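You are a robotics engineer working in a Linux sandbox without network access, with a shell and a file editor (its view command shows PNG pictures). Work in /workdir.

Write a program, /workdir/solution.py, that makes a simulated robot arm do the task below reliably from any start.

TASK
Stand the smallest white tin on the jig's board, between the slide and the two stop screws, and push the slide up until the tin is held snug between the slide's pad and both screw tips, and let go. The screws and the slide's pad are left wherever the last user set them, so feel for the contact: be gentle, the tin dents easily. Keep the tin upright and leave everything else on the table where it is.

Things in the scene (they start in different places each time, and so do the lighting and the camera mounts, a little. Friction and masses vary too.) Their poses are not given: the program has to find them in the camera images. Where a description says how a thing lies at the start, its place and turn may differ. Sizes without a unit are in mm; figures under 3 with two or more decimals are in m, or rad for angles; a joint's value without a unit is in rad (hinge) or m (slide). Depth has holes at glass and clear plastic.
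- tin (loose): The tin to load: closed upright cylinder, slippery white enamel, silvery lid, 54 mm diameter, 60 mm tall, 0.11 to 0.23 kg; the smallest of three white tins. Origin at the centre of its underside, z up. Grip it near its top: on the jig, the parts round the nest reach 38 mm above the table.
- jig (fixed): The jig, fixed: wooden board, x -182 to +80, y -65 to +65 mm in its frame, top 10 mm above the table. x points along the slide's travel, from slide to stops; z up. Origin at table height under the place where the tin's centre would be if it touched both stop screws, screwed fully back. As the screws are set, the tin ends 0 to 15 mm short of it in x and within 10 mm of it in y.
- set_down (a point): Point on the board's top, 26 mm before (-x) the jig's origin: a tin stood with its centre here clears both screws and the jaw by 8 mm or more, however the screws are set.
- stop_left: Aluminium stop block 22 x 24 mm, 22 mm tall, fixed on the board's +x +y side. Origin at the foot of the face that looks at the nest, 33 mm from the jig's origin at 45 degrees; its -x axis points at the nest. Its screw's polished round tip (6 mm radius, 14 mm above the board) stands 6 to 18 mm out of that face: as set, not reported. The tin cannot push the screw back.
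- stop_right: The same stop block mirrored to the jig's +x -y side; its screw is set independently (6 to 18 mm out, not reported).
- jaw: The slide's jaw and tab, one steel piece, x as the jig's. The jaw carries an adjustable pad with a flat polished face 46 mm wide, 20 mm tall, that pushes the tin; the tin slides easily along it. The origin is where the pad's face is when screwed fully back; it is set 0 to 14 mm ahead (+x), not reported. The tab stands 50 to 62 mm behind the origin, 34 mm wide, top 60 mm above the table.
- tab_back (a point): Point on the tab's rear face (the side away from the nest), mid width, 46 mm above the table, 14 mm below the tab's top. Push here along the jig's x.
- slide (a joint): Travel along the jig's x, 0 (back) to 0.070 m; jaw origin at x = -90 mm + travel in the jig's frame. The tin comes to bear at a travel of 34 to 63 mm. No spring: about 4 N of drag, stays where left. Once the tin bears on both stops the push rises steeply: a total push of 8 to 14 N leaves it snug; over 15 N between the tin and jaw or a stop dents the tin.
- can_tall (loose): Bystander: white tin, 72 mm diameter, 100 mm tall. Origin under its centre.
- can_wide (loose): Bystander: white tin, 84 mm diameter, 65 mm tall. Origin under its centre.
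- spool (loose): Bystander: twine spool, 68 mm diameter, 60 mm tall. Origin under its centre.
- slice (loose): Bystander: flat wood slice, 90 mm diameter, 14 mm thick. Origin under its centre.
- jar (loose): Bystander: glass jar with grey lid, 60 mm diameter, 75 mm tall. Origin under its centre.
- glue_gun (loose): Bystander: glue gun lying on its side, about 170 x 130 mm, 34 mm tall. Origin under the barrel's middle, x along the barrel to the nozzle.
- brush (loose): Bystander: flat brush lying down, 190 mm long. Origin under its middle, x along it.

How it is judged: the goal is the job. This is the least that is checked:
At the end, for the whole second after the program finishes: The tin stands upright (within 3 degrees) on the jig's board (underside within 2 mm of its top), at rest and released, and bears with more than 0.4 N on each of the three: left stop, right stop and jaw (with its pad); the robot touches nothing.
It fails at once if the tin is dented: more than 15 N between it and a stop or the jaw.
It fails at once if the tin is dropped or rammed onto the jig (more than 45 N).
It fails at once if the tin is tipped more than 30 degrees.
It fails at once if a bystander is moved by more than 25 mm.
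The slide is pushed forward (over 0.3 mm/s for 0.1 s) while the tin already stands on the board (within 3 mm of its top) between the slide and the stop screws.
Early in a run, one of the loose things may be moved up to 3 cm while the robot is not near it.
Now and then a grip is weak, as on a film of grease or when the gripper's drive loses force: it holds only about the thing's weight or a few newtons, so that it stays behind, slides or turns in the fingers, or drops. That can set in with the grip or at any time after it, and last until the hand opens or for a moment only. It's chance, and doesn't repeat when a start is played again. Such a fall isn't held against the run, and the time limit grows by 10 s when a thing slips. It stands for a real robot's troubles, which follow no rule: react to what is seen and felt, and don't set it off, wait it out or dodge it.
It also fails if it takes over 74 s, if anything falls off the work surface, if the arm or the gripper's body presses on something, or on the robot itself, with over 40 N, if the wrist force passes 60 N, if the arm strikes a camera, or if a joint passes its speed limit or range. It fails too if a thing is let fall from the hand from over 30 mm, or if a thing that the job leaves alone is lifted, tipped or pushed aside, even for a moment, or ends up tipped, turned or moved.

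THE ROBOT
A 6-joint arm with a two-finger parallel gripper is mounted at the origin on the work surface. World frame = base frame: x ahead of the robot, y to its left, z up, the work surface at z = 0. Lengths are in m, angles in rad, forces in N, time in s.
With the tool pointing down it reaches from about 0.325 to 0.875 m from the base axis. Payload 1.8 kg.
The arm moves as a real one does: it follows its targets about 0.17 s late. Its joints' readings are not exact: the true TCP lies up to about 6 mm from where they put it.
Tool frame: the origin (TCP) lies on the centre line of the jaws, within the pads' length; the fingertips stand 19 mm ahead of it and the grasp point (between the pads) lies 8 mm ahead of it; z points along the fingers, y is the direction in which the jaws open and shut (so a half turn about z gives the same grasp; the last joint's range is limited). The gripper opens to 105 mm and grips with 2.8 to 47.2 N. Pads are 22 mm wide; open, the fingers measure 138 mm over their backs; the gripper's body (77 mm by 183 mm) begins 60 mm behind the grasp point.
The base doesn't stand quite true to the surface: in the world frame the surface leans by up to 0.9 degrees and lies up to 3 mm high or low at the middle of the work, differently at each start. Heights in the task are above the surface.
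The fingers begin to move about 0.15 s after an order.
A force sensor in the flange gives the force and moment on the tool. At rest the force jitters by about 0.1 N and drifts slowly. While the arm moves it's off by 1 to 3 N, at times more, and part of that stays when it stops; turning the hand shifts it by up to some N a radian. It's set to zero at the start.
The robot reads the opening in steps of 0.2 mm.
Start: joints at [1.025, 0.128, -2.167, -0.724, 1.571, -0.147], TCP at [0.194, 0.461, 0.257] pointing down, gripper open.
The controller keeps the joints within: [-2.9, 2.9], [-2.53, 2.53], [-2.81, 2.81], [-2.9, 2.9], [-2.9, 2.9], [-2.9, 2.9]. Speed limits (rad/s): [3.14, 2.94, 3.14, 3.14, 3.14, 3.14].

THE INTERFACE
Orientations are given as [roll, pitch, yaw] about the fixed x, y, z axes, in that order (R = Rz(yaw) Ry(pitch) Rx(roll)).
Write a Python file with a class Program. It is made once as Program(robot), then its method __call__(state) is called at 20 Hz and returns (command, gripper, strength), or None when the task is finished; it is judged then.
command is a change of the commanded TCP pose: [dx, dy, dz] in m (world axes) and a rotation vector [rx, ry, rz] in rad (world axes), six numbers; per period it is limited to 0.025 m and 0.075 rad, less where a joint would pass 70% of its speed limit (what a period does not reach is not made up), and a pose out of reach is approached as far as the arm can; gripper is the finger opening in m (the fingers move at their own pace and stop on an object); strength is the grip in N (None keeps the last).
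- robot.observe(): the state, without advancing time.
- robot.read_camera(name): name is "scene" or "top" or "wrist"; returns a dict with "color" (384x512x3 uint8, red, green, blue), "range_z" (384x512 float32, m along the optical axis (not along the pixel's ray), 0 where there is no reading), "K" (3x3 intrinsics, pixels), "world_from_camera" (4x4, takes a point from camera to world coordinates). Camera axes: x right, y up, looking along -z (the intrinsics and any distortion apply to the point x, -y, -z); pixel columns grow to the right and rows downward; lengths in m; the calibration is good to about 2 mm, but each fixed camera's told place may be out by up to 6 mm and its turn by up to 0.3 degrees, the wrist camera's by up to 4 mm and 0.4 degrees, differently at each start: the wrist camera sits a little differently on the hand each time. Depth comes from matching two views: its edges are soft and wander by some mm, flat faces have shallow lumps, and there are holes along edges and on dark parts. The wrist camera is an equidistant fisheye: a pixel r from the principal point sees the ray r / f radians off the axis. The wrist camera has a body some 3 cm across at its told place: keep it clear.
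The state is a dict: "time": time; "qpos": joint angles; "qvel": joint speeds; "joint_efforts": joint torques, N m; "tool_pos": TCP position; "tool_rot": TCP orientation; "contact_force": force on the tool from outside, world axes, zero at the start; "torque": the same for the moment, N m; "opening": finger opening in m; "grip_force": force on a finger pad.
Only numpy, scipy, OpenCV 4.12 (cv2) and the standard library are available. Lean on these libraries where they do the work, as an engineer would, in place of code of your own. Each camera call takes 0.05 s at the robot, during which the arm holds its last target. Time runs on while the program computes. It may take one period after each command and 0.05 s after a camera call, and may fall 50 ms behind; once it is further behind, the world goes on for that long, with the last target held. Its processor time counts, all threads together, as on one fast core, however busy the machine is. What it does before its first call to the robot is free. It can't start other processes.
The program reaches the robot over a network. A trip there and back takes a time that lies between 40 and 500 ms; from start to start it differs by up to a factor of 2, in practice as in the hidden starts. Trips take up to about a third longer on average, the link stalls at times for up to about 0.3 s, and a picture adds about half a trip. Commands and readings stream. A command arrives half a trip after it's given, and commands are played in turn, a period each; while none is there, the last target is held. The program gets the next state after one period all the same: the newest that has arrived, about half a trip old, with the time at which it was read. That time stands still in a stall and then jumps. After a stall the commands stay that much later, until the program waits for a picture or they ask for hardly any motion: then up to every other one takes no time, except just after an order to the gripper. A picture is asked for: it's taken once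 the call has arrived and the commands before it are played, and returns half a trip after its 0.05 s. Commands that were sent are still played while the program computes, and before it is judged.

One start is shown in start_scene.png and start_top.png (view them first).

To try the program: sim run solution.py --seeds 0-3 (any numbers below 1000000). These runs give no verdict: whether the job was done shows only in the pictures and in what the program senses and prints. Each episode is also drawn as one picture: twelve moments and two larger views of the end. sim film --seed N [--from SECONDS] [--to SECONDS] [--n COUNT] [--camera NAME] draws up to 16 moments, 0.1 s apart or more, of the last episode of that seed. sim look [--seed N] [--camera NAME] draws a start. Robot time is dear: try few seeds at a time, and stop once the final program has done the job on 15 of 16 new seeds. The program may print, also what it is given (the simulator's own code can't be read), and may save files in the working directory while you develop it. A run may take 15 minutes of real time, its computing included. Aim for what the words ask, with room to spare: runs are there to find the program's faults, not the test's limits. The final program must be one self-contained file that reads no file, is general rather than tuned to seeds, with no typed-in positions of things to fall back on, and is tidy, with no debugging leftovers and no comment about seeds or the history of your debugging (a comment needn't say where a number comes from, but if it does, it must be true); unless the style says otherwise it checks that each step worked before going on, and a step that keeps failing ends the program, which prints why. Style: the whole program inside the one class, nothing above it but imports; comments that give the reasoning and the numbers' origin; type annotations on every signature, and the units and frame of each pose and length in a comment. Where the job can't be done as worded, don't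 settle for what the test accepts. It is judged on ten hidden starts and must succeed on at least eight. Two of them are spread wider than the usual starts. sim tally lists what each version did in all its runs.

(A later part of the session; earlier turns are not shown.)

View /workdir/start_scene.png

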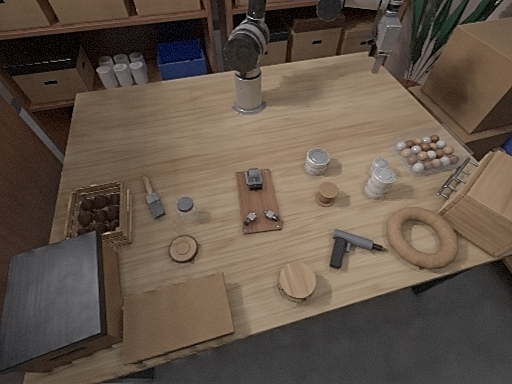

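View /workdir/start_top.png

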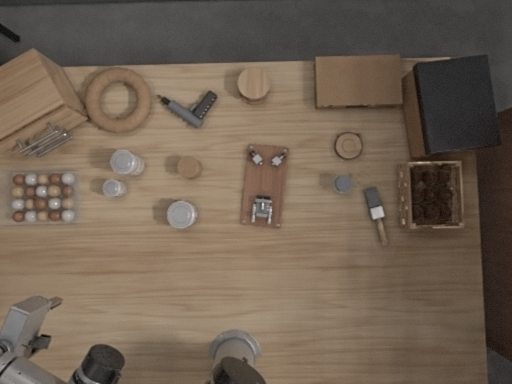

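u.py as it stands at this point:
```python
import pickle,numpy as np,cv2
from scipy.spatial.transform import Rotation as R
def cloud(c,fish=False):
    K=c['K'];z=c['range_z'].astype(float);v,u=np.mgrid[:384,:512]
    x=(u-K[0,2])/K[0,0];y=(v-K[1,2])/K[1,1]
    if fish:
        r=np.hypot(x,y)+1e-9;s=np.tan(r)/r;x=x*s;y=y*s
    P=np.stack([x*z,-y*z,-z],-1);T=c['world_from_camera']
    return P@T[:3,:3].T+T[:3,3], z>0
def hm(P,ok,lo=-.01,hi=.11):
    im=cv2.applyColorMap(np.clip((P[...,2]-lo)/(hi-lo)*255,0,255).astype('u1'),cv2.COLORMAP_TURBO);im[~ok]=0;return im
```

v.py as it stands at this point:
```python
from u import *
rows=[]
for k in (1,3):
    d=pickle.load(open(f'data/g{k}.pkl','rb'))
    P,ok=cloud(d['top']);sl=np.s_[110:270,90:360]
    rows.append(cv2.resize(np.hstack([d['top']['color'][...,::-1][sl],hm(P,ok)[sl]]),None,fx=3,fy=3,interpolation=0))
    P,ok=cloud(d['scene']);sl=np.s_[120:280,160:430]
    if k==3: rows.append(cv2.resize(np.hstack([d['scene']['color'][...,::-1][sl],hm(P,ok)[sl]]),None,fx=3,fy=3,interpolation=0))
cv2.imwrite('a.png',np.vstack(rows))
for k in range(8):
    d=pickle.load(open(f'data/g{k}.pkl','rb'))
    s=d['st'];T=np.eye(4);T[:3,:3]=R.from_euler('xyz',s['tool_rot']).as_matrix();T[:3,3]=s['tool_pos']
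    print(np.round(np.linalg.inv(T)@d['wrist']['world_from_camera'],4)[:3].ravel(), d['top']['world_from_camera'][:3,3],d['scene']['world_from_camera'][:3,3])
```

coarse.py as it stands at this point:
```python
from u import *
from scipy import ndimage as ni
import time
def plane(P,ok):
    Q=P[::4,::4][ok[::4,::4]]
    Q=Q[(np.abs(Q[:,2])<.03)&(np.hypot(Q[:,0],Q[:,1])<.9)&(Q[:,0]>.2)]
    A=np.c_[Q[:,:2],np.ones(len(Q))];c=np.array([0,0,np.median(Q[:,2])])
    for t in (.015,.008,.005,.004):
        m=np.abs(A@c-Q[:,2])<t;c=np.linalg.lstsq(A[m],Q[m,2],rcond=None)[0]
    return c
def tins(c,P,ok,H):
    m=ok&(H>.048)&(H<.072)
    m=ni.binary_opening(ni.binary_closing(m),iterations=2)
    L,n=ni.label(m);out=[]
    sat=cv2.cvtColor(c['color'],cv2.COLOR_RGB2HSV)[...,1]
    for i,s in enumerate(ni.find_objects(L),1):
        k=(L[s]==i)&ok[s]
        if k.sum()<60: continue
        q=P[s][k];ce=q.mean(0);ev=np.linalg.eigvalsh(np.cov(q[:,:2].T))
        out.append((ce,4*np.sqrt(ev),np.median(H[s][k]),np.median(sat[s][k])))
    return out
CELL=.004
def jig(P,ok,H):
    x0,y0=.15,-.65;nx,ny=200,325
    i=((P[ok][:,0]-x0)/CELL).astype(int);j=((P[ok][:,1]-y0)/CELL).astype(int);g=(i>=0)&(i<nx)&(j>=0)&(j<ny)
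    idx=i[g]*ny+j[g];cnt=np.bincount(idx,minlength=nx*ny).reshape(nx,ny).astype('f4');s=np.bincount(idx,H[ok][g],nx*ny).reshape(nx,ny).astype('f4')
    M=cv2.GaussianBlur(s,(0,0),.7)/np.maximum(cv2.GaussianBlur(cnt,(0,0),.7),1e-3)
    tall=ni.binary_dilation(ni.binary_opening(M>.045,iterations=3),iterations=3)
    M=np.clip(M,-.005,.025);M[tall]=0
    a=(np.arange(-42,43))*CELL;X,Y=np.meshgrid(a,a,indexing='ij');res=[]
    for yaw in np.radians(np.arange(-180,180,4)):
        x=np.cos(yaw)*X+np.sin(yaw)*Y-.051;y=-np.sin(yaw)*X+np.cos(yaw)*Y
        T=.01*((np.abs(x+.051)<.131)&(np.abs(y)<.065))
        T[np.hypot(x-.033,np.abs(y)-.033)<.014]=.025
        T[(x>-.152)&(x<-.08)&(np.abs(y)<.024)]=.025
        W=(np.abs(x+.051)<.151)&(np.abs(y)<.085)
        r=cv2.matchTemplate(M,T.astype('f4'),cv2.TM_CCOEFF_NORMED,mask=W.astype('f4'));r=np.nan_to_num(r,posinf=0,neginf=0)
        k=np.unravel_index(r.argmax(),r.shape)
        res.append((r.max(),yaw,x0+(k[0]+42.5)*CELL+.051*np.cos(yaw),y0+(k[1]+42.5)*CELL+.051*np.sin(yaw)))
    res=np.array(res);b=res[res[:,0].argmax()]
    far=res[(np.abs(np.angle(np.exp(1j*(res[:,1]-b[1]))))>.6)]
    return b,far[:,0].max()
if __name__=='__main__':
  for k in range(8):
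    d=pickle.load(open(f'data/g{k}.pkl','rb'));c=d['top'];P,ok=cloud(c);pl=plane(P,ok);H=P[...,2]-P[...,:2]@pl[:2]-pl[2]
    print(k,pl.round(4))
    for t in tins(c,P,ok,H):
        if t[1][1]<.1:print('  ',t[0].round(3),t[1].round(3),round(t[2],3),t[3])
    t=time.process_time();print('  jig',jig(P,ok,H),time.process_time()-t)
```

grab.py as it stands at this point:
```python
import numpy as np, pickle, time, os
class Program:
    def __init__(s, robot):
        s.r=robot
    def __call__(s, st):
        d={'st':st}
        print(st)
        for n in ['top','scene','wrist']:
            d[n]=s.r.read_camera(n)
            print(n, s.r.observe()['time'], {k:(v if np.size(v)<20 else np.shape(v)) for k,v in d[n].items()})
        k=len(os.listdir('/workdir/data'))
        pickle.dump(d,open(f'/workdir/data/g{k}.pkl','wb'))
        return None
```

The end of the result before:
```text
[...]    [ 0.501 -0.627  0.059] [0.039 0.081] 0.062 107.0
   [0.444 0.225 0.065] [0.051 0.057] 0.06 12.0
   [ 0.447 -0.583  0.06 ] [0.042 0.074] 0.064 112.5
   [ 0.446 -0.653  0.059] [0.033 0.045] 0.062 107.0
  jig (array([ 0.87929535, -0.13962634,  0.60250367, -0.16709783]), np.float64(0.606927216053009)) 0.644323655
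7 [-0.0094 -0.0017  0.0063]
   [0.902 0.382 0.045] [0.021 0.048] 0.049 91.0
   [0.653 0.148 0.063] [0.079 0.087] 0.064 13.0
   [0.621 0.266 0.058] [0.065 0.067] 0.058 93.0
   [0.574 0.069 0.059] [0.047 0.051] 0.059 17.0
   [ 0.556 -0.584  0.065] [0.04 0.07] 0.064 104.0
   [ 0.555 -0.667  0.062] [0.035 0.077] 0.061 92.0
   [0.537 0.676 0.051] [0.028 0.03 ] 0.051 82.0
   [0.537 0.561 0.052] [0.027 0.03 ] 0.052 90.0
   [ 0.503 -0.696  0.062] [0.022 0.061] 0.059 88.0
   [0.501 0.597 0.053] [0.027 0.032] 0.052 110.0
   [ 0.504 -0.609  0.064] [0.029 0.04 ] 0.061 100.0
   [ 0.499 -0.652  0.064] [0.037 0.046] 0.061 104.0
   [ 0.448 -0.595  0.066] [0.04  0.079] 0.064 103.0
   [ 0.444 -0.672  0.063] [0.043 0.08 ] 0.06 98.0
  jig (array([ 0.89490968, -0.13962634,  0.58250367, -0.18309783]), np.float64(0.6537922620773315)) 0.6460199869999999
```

```bash
cd /workdir; python3 - <<'E'
src=open('u.py').read()+open('coarse.py').read().replace('from u import *','').split("if __name__")[0]
src+='''
import os
class Program:
    def __init__(s,r):
        s.r=r;s.g=None;s.log=[];s.pics=[];s.open=.105
    def __call__(s,st):
        s.st=st
        if s.g is None:
            s.p=st['tool_pos'].copy();s.R=R.from_euler('xyz',st['tool_rot']);s.g=s.run()
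        c=next(s.g,None)
        s.log.append((st,s.p.copy(),s.R.as_euler('xyz')))
        if c is None:
            k=len([f for f in os.listdir('/workdir/data') if f[0]=='e'])
            pickle.dump((s.log,s.pics),open(f'/workdir/data/e{k}.pkl','wb'));return None
        return c,s.open,20
    def move(s,p,yaw,v=.3):
        R1=R.from_euler('xyz',[np.pi,0,yaw]);d=np.array(p)-s.p;w=(R1*s.R.inv()).as_rotvec()
        n=int(max(np.linalg.norm(d)/v*1.57,np.linalg.norm(w)/1.2*1.57,.3)/.05)+1
        for f in np.diff(.5-.5*np.cos(np.linspace(0,np.pi,n+1))):
            s.p=s.p+f*d;s.R=R.from_rotvec(f*w)*s.R
            yield np.r_[f*d,f*w]
    def wait(s,n):
        for _ in range(n): yield np.zeros(6)
    def pic(s,n='wrist'):
        yield from s.wait(10)
        s.pics.append((s.r.read_camera(n),s.r.observe()))
    def run(s):
        c=s.r.read_camera('top');s.pics.append((c,s.st));P,ok=cloud(c);pl=plane(P,ok);H=P[...,2]-P[...,:2]@pl[:2]-pl[2]
        t=[t for t in tins(c,P,ok,H) if t[3]<45 and abs(t[2]-.06)<.006 and .04<t[1][0] and t[1][1]<.065][0][0]
        b,_=jig(P,ok,H);print(t,b)
        yield from s.move([t[0],t[1],.2],0);yield from s.pic()
        yield from s.move([t[0],t[1],.135],0);yield from s.pic()
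        yield from s.move([t[0],t[1],.135],1.57);yield from s.pic()
        e=np.array([np.cos(b[1]),np.sin(b[1])]);o=b[2:]
        yield from s.move([*(o-.06*e),.18],b[1]);yield from s.pic()
        yield from s.move([*(o-.06*e),.18],b[1]+1.57);yield from s.pic()
        yield from s.move([*(o-.06*e),.18],b[1]-1.57);yield from s.pic()
        yield from s.move([*(o-.06*e),.12],b[1]);yield from s.pic()
        s.open=0
        yield from s.move([*(o-.17*e),.11],b[1]);yield from s.wait(10);yield from s.pic();yield from s.pic('scene')
'''
open('ex.py','w').write(src)
E
sim run ex.py --seeds 3-3; ls pics; cat > v.py <<'E'
from u import *
log,pics=pickle.load(open('data/e0.pkl','rb'))
ims=[p[0]['color'][...,::-1] for p in pics[1:]]
cv2.imwrite('a.png',np.vstack([np.hstack(ims[i:i+3]) for i in (0,3,6)]))
ims=[hm(*cloud(p[0],i<8)) for i,p in enumerate(pics[1:])]
cv2.imwrite('b.png',np.vstack([np.hstack(ims[i:i+3]) for i in (0,3,6)]))
np.set_printoptions(precision=4,suppress=True,linewidth=200)
for st,p,r in log[::4]: print(round(st['time'],3),p,(st['tool_pos']-p)*1e3,st['contact_force'].round(2),round(st['opening'],4))
E
python3 v.py
```

View /workdir/a.png

View /workdir/b.png

```text
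seed 3: ran (23.85 s, 0.69 s of it while the program computed)
  peaks (forces smoothed over 0.04 s; joint_speed as a share of its limit): {'wrist_N': 1.7, 'joint_speed': 0.38}
  printed:
    [0.42528366 0.28405978 0.05790826] [ 0.89123768  0.06981317  0.57087577 -0.14844242]
seed 3 drawn, picture: /workdir/pics/film_9_3.png
1 run
film_9_3.png
0.0 [0.1944 0.4599 0.2564] [-0.5572  0.4244  0.1362] [0. 0. 0.] 0.1053
1.008 [0.2075 0.4499 0.2532] [-13.6563  10.4044   3.3476] [ 0.05  0.08 -0.15] 0.1053
1.208 [0.2362 0.4281 0.2462] [-34.4574  29.7364  11.2106] [-0.69  0.16  0.53] 0.1049
1.408 [0.276  0.3978 0.2365] [-50.4228  41.1701  13.4495] [ 0.31 -0.32 -1.12] 0.1049
1.608 [0.3209 0.3635 0.2255] [-59.1529  48.5795  18.9774] [-0.69 -0.92  1.31] 0.1049
1.808 [0.3641 0.3306 0.215 ] [-58.7345  49.0032  21.516 ] [ 0.75 -1.31 -0.88] 0.1049
2.008 [0.399  0.3041 0.2064] [-49.7065  41.5559  18.4199] [ 0.1  -0.18 -0.31] 0.1049
2.208 [0.4203 0.2879 0.2012] [-36.6495  25.7888   9.647 ] [ 0.28 -1.61 -0.62] 0.1049
2.408 [0.4253 0.2841 0.2   ] [-14.9498   9.0582   4.1119] [ 0.26 -2.24  0.82] 0.1049
2.608 [0.4253 0.2841 0.2   ] [-2.3519  1.1718  1.2802] [ 0.53 -1.55 -0.66] 0.1049
2.808 [0.4253 0.2841 0.2   ] [-0.3615  0.6724  1.2578] [ 0.31 -1.75 -0.38] 0.1049
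3.15 [0.4253 0.2841 0.1747] [ 0.1069  0.6085 26.2365] [ 0.43 -1.86 -0.4 ] 0.1049
3.35 [0.4253 0.2841 0.135 ] [ 6.1772  3.2939 61.8002] [ 0.54 -1.87  1.38] 0.1049
3.55 [0.4253 0.2841 0.135 ] [ 4.8607  2.6394 15.4905] [-0.38 -0.59 -0.95] 0.1049
3.75 [0.4253 0.2841 0.135 ] [2.8516 1.6991 2.3155] [ 0.21 -1.19 -0.1 ] 0.1049
4.1 [0.4253 0.2841 0.135 ] [0.7418 0.6846 1.0673] [ 0.08 -1.4  -0.04] 0.1049
4.3 [0.4253 0.2841 0.135 ] [0.3938 0.5338 0.8091] [ 0.54 -1.44  0.2 ] 0.1049
4.5 [0.4253 0.2841 0.135 ] [0.2737 0.4777 0.7334] [ 0.09 -1.6  -0.1 ] 0.1049
4.7 [0.4253 0.2841 0.135 ] [0.268  0.4743 0.7545] [ 0.55 -1.09  0.57] 0.1049
4.9 [0.4253 0.2841 0.135 ] [0.2597 0.4681 0.7626] [-0.06 -0.96 -0.53] 0.1049
5.1 [0.4253 0.2841 0.135 ] [0.2497 0.4677 0.7785] [ 0.5  -1.58 -0.15] 0.1049
5.3 [0.4253 0.2841 0.135 ] [0.2565 0.4585 0.7791] [ 0.6  -0.67 -0.64] 0.1049
5.5 [0.4253 0.2841 0.135 ] [0.2301 0.463  0.751 ] [-0.02 -0.49 -0.7 ] 0.1049
5.7 [0.4253 0.2841 0.135 ] [0.5337 0.0033 0.7554] [-0.34  0.62  0.2 ] 0.1049
5.9 [0.4253 0.2841 0.135 ] [ 0.7395 -0.265   0.7727] [-1.07  0.62 -0.29] 0.1049
6.1 [0.4253 0.2841 0.135 ] [ 0.7502 -0.3111  0.7636] [-0.29  0.   -0.24] 0.1049
6.3 [0.4253 0.2841 0.135 ] [ 0.6875 -0.1362  0.7762] [-0.57  0.08  0.12] 0.1049
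6.5 [0.4253 0.2841 0.135 ] [0.5583 0.0903 0.7504] [-0.5   0.58 -0.18] 0.1049
6.85 [0.4257 0.2821 0.1352] [0.1258 2.1615 0.5574] [-0.66  0.38 -0.12] 0.1049
7.05 [0.4287 0.2667 0.1368] [-2.7884 17.4335 -0.9274] [-0.58  0.69 -0.1 ] 0.1049
7.25 [0.4345 0.2371 0.1398] [-7.2101 36.6372 -3.3082] [-0.29  0.67 -0.52] 0.1049
7.45 [0.4427 0.1952 0.1442] [-10.8338  53.8896  -5.2881] [-0.46  0.18 -0.06] 0.1049
7.65 [0.4527 0.1442 0.1494] [-15.9496  82.3387  -7.8702] [-0.73  0.43 -0.17] 0.1049
7.85 [0.4639 0.0876 0.1552] [-18.727   97.5978  -9.3948] [-0.74 -1.09  0.06] 0.1049
8.05 [0.4753 0.0294 0.1612] [-17.8702 104.1925  -7.8217] [ 0.29 -0.53  0.  ] 0.1049
8.25 [ 0.4862 -0.0262  0.167 ] [-18.5446 102.7974  -8.1744] [-0.4   0.45 -0.35] 0.1049
8.45 [ 0.4958 -0.0753  0.172 ] [-21.091   94.6877 -10.2834] [ 0.48 -0.91 -0.18] 0.1049
8.65 [ 0.5035 -0.1143  0.176 ] [-17.8642  79.6847  -7.8524] [ 0.74 -0.3   0.45] 0.1049
8.85 [ 0.5086 -0.1405  0.1788] [-13.0348  58.6951  -1.7705] [ 0.04 -1.33 -0.27] 0.1049
9.05 [ 0.5109 -0.1521  0.1799] [-8.2216 33.6949  0.4936] [ 0.45 -0.56 -0.95] 0.1049
9.25 [ 0.511  -0.1526  0.18  ] [-2.3661 10.4441  0.7379] [ 0.03 -1.65 -0.03] 0.1049
9.45 [ 0.511  -0.1526  0.18  ] [-0.2028  1.7546  0.7822] [ 0.2  -2.15 -0.02] 0.1049
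9.65 [ 0.511  -0.1526  0.18  ] [0.2978 0.9813 1.0948] [ 0.33 -1.68 -0.61] 0.1049
10.025 [ 0.511  -0.1526  0.18  ] [0.291  0.5715 0.9117] [ 0.34 -1.63 -0.09] 0.1049
10.225 [ 0.511  -0.1526  0.18  ] [0.2928 0.491  0.9209] [ 0.61 -1.49 -0.03] 0.1049
10.425 [ 0.511  -0.1526  0.18  ] [0.2728 0.4793 0.8947] [-0.42 -1.69 -0.62] 0.1049
10.625 [ 0.511  -0.1526  0.18  ] [0.2563 0.4236 0.8811] [ 0.3  -1.49 -1.42] 0.1049
10.825 [ 0.511  -0.1526  0.18  ] [0.2221 0.3522 0.8618] [-0.27 -0.2  -0.1 ] 0.1049
11.025 [ 0.511  -0.1526  0.18  ] [0.1931 0.3157 0.809 ] [-0.05 -0.5  -0.14] 0.1049
11.225 [ 0.511  -0.1526  0.18  ] [0.1524 0.2666 0.7468] [-0.32  0.18  0.12] 0.1049
11.425 [ 0.511  -0.1526  0.18  ] [0.1501 0.2662 0.7098] [-0.18  0.13 -0.59] 0.1049
11.625 [ 0.511  -0.1526  0.18  ] [0.1556 0.2641 0.6996] [-0.32  0.62 -0.74] 0.1049
11.825 [ 0.511  -0.1526  0.18  ] [0.1386 0.2597 0.6515] [-0.54  0.37 -0.79] 0.1049
12.025 [ 0.511  -0.1526  0.18  ] [0.1324 0.2527 0.6285] [-0.89  0.25 -0.48] 0.1049
12.225 [ 0.511  -0.1526  0.18  ] [0.1392 0.2672 0.6388] [-0.87  0.57 -0.29] 0.1049
12.425 [ 0.511  -0.1526  0.18  ] [0.1426 0.2683 0.6352] [-0.66  0.   -0.29] 0.1049
12.775 [ 0.511  -0.1526  0.18  ] [0.1434 0.2598 0.6377] [-0.45  0.35 -0.41] 0.1049
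12.975 [ 0.511  -0.1526  0.18  ] [0.2014 0.4153 0.6253] [-0.32  0.52 -0.63] 0.1049
13.175 [ 0.511  -0.1526  0.18  ] [0.2069 0.413  0.6357] [-0.29  0.48 -0.38] 0.1049
13.375 [ 0.511  -0.1526  0.18  ] [0.2025 0.4195 0.6211] [0.19 0.08 0.33] 0.1049
13.575 [ 0.511  -0.1526  0.18  ] [0.2292 0.4168 0.6538] [-0.8   0.32 -1.21] 0.1049
13.775 [ 0.511  -0.1526  0.18  ] [0.219  0.4124 0.6476] [-0.35 -0.45  0.36] 0.1049
13.975 [ 0.511  -0.1526  0.18  ] [0.208  0.4105 0.623 ] [-0.54  0.36 -0.84] 0.1049
14.175 [ 0.511  -0.1526  0.18  ] [0.2097 0.4184 0.6369] [ 0.48 -0.62 -0.31] 0.1049
14.375 [ 0.511  -0.1526  0.18  ] [0.2057 0.4138 0.6296] [ 0.39 -0.33 -0.08] 0.1049
14.575 [ 0.511  -0.1526  0.18  ] [0.2153 0.4036 0.6494] [ 0.2  -1.29 -0.29] 0.1049
14.775 [ 0.511  -0.1526  0.18  ] [0.2009 0.4188 0.6305] [ 0.49 -1.3  -0.15] 0.1049
14.975 [ 0.511  -0.1526  0.18  ] [0.2095 0.4004 0.6316] [-0.18 -1.46 -0.23] 0.1049
15.175 [ 0.511  -0.1526  0.18  ] [0.21   0.4244 0.6254] [ 0.53 -1.78  0.51] 0.1049
15.375 [ 0.511  -0.1526  0.18  ] [0.2165 0.4121 0.6385] [ 0.44 -1.78 -0.19] 0.1049
15.575 [ 0.511  -0.1526  0.18  ] [0.2077 0.4008 0.6234] [-0.27 -2.65 -0.9 ] 0.1049
15.775 [ 0.511  -0.1526  0.18  ] [0.2148 0.4114 0.6397] [-0.32 -2.41 -0.54] 0.1049
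15.975 [ 0.511  -0.1526  0.18  ] [0.2101 0.385  0.6489] [-0.32 -3.24 -0.64] 0.1049
16.175 [ 0.511  -0.1526  0.18  ] [0.2023 0.4209 0.6336] [-0.7  -3.01 -0.7 ] 0.1049
16.375 [ 0.511  -0.1526  0.18  ] [0.2118 0.4157 0.6446] [-1.44 -3.02 -0.08] 0.1049
16.575 [ 0.511  -0.1526  0.18  ] [0.2219 0.4134 0.6429] [-1.46 -2.55 -0.39] 0.1049
16.775 [ 0.511  -0.1526  0.18  ] [0.09   0.1206 0.6529] [-1.47 -2.71 -0.6 ] 0.1049
16.975 [ 0.511  -0.1526  0.18  ] [-0.0242 -0.1114  0.6498] [-1.47 -2.43 -0.38] 0.1049
17.175 [ 0.511  -0.1526  0.18  ] [-0.0537 -0.2064  0.6585] [-1.55 -2.01 -0.43] 0.1049
17.525 [ 0.511  -0.1526  0.1787] [ 0.1387 -0.3642  2.2298] [-1.39 -2.39 -0.68] 0.1049
17.725 [ 0.511  -0.1526  0.1748] [ 0.8015 -0.6888  6.8765] [-0.93 -2.53 -0.13] 0.1049
17.925 [ 0.511  -0.1526  0.1687] [ 2.1589 -1.2968 11.5341] [-1.03 -2.18 -0.19] 0.1049
18.125 [ 0.511  -0.1526  0.161 ] [ 3.3079 -1.8211 14.9835] [-1.54 -3.18 -0.1 ] 0.1049
18.325 [ 0.511  -0.1526  0.1522] [ 3.2372 -1.7954 16.4222] [-0.3  -2.11  0.8 ] 0.1049
18.525 [ 0.511  -0.1526  0.1433] [ 3.2614 -1.7862 16.8652] [ 0.46 -1.98  0.46] 0.1049
18.725 [ 0.511  -0.1526  0.135 ] [ 3.2827 -1.8311 16.2089] [ 0.31 -1.99 -0.75] 0.1049
18.925 [ 0.511  -0.1526  0.128 ] [ 3.2989 -1.8209 14.5001] [ 0.32 -2.23  0.2 ] 0.1049
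19.125 [ 0.511  -0.1526  0.123 ] [ 3.2832 -1.8139 11.8485] [ 0.11 -2.09 -0.32] 0.1049
19.325 [ 0.511  -0.1526  0.1203] [ 3.2561 -1.7966  8.5372] [ 0.5  -2.02 -0.12] 0.1049
19.525 [ 0.511  -0.1526  0.12  ] [ 3.2162 -1.7817  5.1765] [ 1.04 -2.02 -0.38] 0.1049
19.725 [ 0.511  -0.1526  0.12  ] [ 1.5944 -1.0368  2.5973] [ 0.6  -1.43  0.08] 0.1049
19.925 [ 0.511  -0.1526  0.12  ] [ 0.7185 -0.269   1.57  ] [ 0.62 -1.45  0.34] 0.1049
20.275 [ 0.4836 -0.1545  0.1175] [27.6547  2.0518  3.5125] [ 0.4  -1.37  0.17] 0.1049
20.475 [ 0.4287 -0.1584  0.1125] [67.3291  9.4803  2.2906] [ 1.53 -1.59 -0.24] 0.0874
20.675 [ 0.4013 -0.1603  0.11  ] [48.3634  8.1869  0.4849] [-0.19 -2.29 -0.09] 0.0496
20.875 [ 0.4013 -0.1603  0.11  ] [ 8.827   5.0451 -2.3302] [-0.03 -1.03  0.19] 0.0115
21.075 [ 0.4013 -0.1603  0.11  ] [ 1.1932  2.6827 -1.236 ] [ 0.21 -1.5  -0.24] 0.0004
21.275 [ 0.4013 -0.1603  0.11  ] [0.5863 1.1339 0.4276] [ 0.56 -1.6  -0.56] 0.0004
21.475 [ 0.4013 -0.1603  0.11  ] [0.3486 0.5992 0.7719] [ 0.48 -1.33 -0.2 ] 0.0004
21.675 [ 0.4013 -0.1603  0.11  ] [0.2669 0.4467 0.8572] [ 0.36 -1.53 -0.23] 0.0004
22.025 [ 0.4013 -0.1603  0.11  ] [0.3389 0.542  0.9099] [ 0.25 -1.43 -0.3 ] 0.0004
22.225 [ 0.4013 -0.1603  0.11  ] [0.3382 0.544  0.9123] [ 0.44 -1.58 -0.3 ] 0.0004
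```

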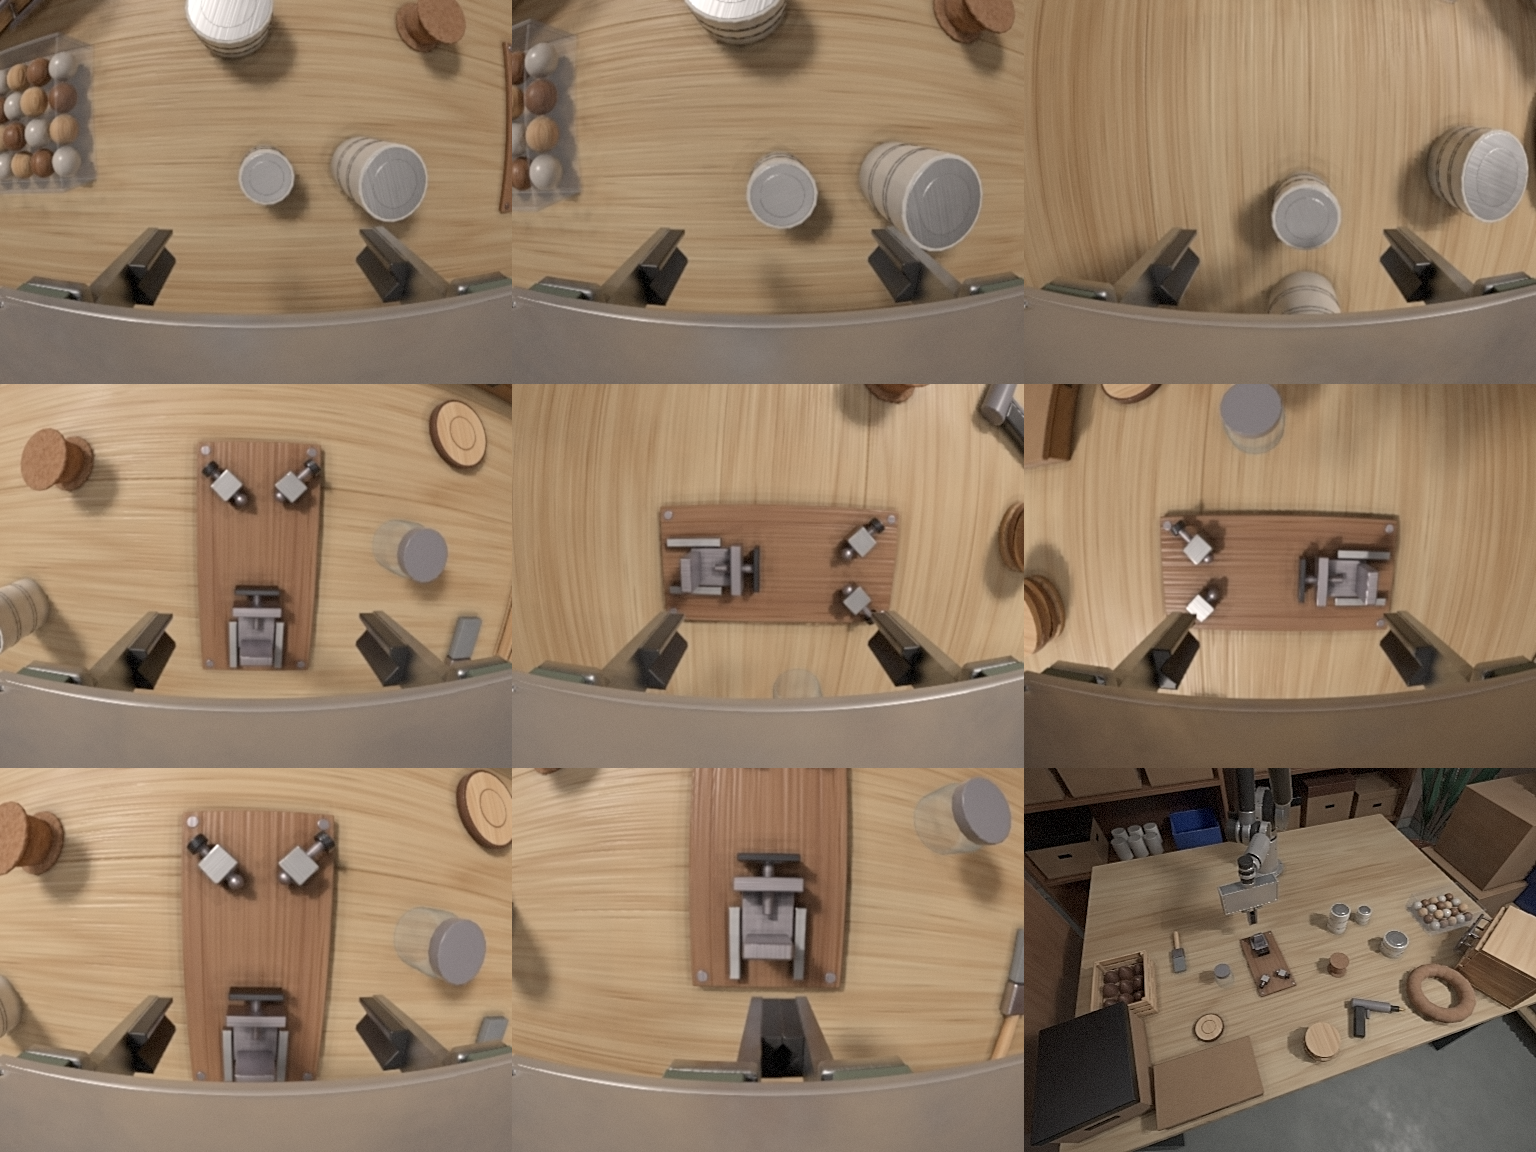

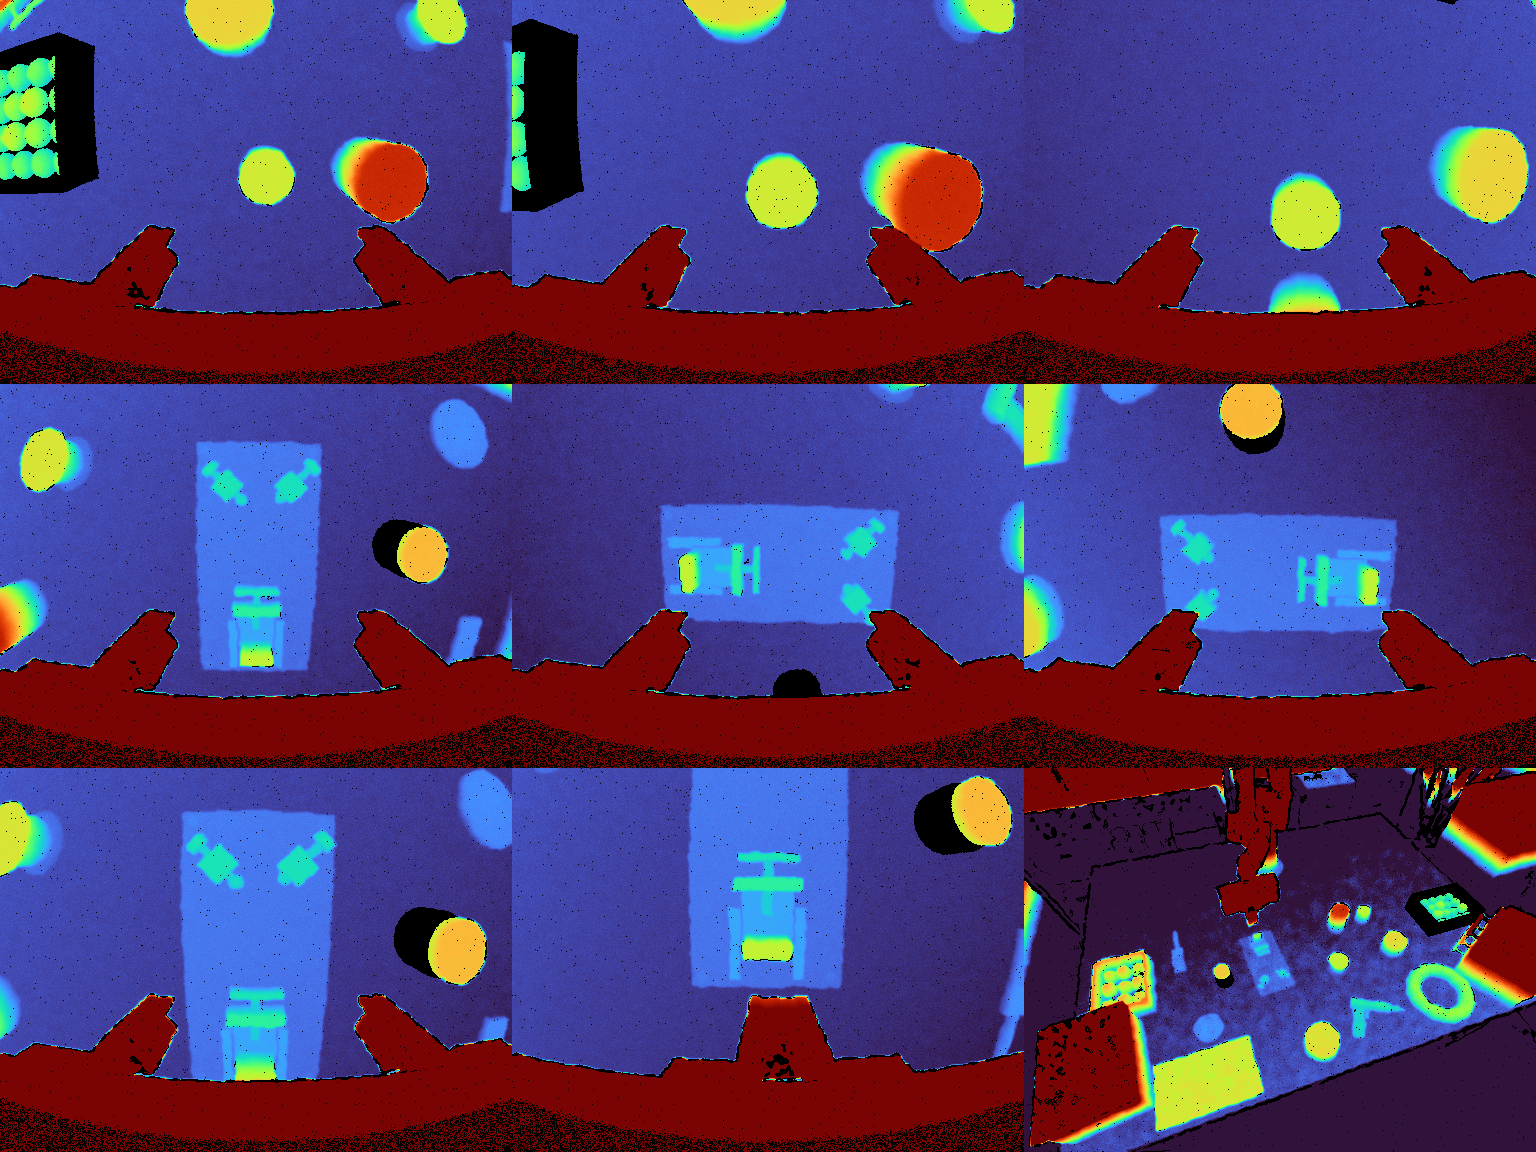

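```bash
cd /workdir; cat > v.py <<'E'
from u import *
from scipy import ndimage as ni
np.set_printoptions(precision=4,suppress=True,linewidth=200)
log,pics=pickle.load(open('data/e0.pkl','rb'))
out=[]
for i in (1,8):
    c,st=pics[i];P,ok=cloud(c,True);Q=(P[ok]-st['tool_pos'])@R.from_euler('xyz',st['tool_rot']).as_matrix()
    col=c['color'][ok];m=(Q[:,2]<.03);Q=Q[m];col=col[m]
    row=[]
    for a,b in ((1,2),(0,2),(1,0)):
        im=np.full((560,600,3),255,'u1')
        for g in range(-70,71,10):
            cv2.line(im,(300+4*g,0),(300+4*g,560),(200,200,255) if g else (0,0,255));cv2.line(im,(0,360+4*g-(80 if b==0 else 0)),(600,360+4*g-(80 if b==0 else 0)),(200,200,255) if g else (0,0,255))
        u=(300+Q[:,a]*4000).astype(int);v=(360-(80 if b==0 else 0)+Q[:,b]*4000).astype(int);g=(u>=0)&(u<600)&(v>=0)&(v<560)&(Q[:,2]>-.06)
        im[v[g],u[g]]=0;row.append(im)
    out.append(np.hstack(row))
cv2.imwrite('a.png',np.vstack(out))
def plane(P,ok):
    Q=P[::3,::3][ok[::3,::3]];Q=Q[np.abs(Q[:,2])<.025];Q=Q[np.linalg.norm(Q[:,:2]-np.median(Q[:,:2],0),axis=1)<.2]
    A=np.c_[Q[:,:2],np.ones(len(Q))];c=np.array([0,0,np.median(Q[:,2])])
    for t in (.006,.004,.002,.002):
        m=np.abs(A@c-Q[:,2])<t;c=np.linalg.lstsq(A[m],Q[m,2],rcond=None)[0]
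    return c,np.std((A@c-Q[:,2])[m])
out=[]
for i in range(1,9):
    c,st=pics[i];P,ok=cloud(c,True);pl,sd=plane(P,ok);H=P[...,2]-P[...,:2]@pl[:2]-pl[2]
    ref=np.array([.425,.284]) if i<4 else np.array([.57,-.148])
    print(i,pl,round(sd,5),'z at ref',round(pl@[*ref,1],4))
    if i<4:
        m=ok&(np.abs(H-.06)<.004)&(np.linalg.norm(P[...,:2]-ref,axis=-1)<.045);q=P[m]
        print('  tin',q.mean(0),np.median(H[m]),cv2.minEnclosingCircle((q[:,:2]*1000).astype('f4')),4*q[:,:2].std(0))
    else:
        m=ok&(np.abs(H-.01)<.003);m=ni.binary_opening(ni.binary_closing(m),iterations=2)&m;L,n=ni.label(m);k=L==np.argmax(np.bincount(L[L>0]))
        print('  board',cv2.minAreaRect((P[k][:,:2]*1000).astype('f4')),np.median(H[k]))
        m=ok&(np.abs(H-.06)<.003)&(np.linalg.norm(P[...,:2]-[.425,-.158],axis=-1)<.04)
        if m.sum():print('  tab',cv2.minAreaRect((P[m][:,:2]*1000).astype('f4')),P[m].mean(0),np.median(H[m]))
        im=np.zeros((400,900,3),'u1');g=ok&(H<.08);q=P[g];o=np.argsort(H[g]);cl=hm(np.dstack([H,H,H]),ok,0,.065)[g][o];q=q[o]
        u=((q[:,0]-.37)*3000).astype(int);v=((-.085-q[:,1])*3000).astype(int)
        for a,b,cc in zip(u,v,cl): 
            if 0<=a<900 and 0<=b<400: cv2.circle(im,(int(a),int(b)),2,cc.tolist(),-1)
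        out.append(im)
out.append(out[0]*0)
cv2.imwrite('b.png',np.vstack([np.hstack(out[i:i+2]) for i in (0,2,4)]))
E
python3 v.py
```

View /workdir/a.png

View /workdir/b.png

```text
1 [ 0.007   0.0061 -0.0072] 0.00075 z at ref -0.0025
  tin [0.4403 0.2806 0.0581] 0.0605859406606522 ((439.82073974609375, 280.1636657714844), 26.704957962036133) [0.0516 0.0507]
2 [ 0.0072  0.0062 -0.0074] 0.0007 z at ref -0.0026
  tin [0.441  0.2804 0.058 ] 0.06059695678914432 ((439.6466064453125, 279.8996276855469), 26.647939682006836) [0.0518 0.0513]
3 [ 0.0066  0.0017 -0.0058] 0.00071 z at ref -0.0025
  tin [0.44   0.2811 0.058 ] 0.060480713567284655 ((440.8580017089844, 279.0699462890625), 27.046340942382812) [0.0512 0.0522]
4 [ 0.0084  0.0105 -0.006 ] 0.00075 z at ref -0.0027
  board ((516.2603759765625, -147.358642578125), (263.3630676269531, 132.1840362548828), 2.829724073410034) 0.009971248135078287
  tab ((429.10858154296875, -152.70339965820312), (12.520243644714355, 31.402700424194336), 1.9972362518310547) [ 0.4298 -0.1523  0.0554] 0.059409493568225086
5 [ 0.0083  0.006  -0.0066] 0.00074 z at ref -0.0028
  board ((517.703125, -148.51495361328125), (263.3171081542969, 131.70545959472656), 2.944777727127075) 0.010015453631627995
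  tab ((428.9256591796875, -164.69085693359375), (57.74724197387695, 12.834765434265137), 88.16824340820312) [ 0.4302 -0.1512  0.0554] 0.059481345975384015
6 [ 0.0129  0.0106 -0.0083] 0.00073 z at ref -0.0025
  board ((517.4734497070312, -145.15773010253906), (261.6308288574219, 132.82525634765625), 2.8858413696289062) 0.009966105416792846
  tab ((429.36639404296875, -151.19674682617188), (11.847267150878906, 31.885101318359375), 3.845088481903076) [ 0.4302 -0.1518  0.055 ] 0.05943407940469859
7 [ 0.0081  0.0105 -0.0058] 0.00072 z at ref -0.0028
  board ((519.7682495117188, -146.80624389648438), (256.09552001953125, 131.78150939941406), 3.2715377807617188) 0.00998987570586066
  tab ((432.0426025390625, -152.05816650390625), (5.375943660736084, 31.492090225219727), 5.040917873382568) [ 0.4323 -0.152   0.0553] 0.059255965518481814
8 [ 0.0091  0.0109 -0.0062] 0.00069 z at ref -0.0026
  board ((480.7797546386719, -148.80104064941406), (192.23910522460938, 131.6302490234375), 3.2391467094421387) 0.010024266544956348
  tab ((413.20745849609375, -158.0677032470703), (51.67827224731445, 31.90936279296875), 22.405851364135742) [ 0.4285 -0.1519  0.0556] 0.059579244911698304
```

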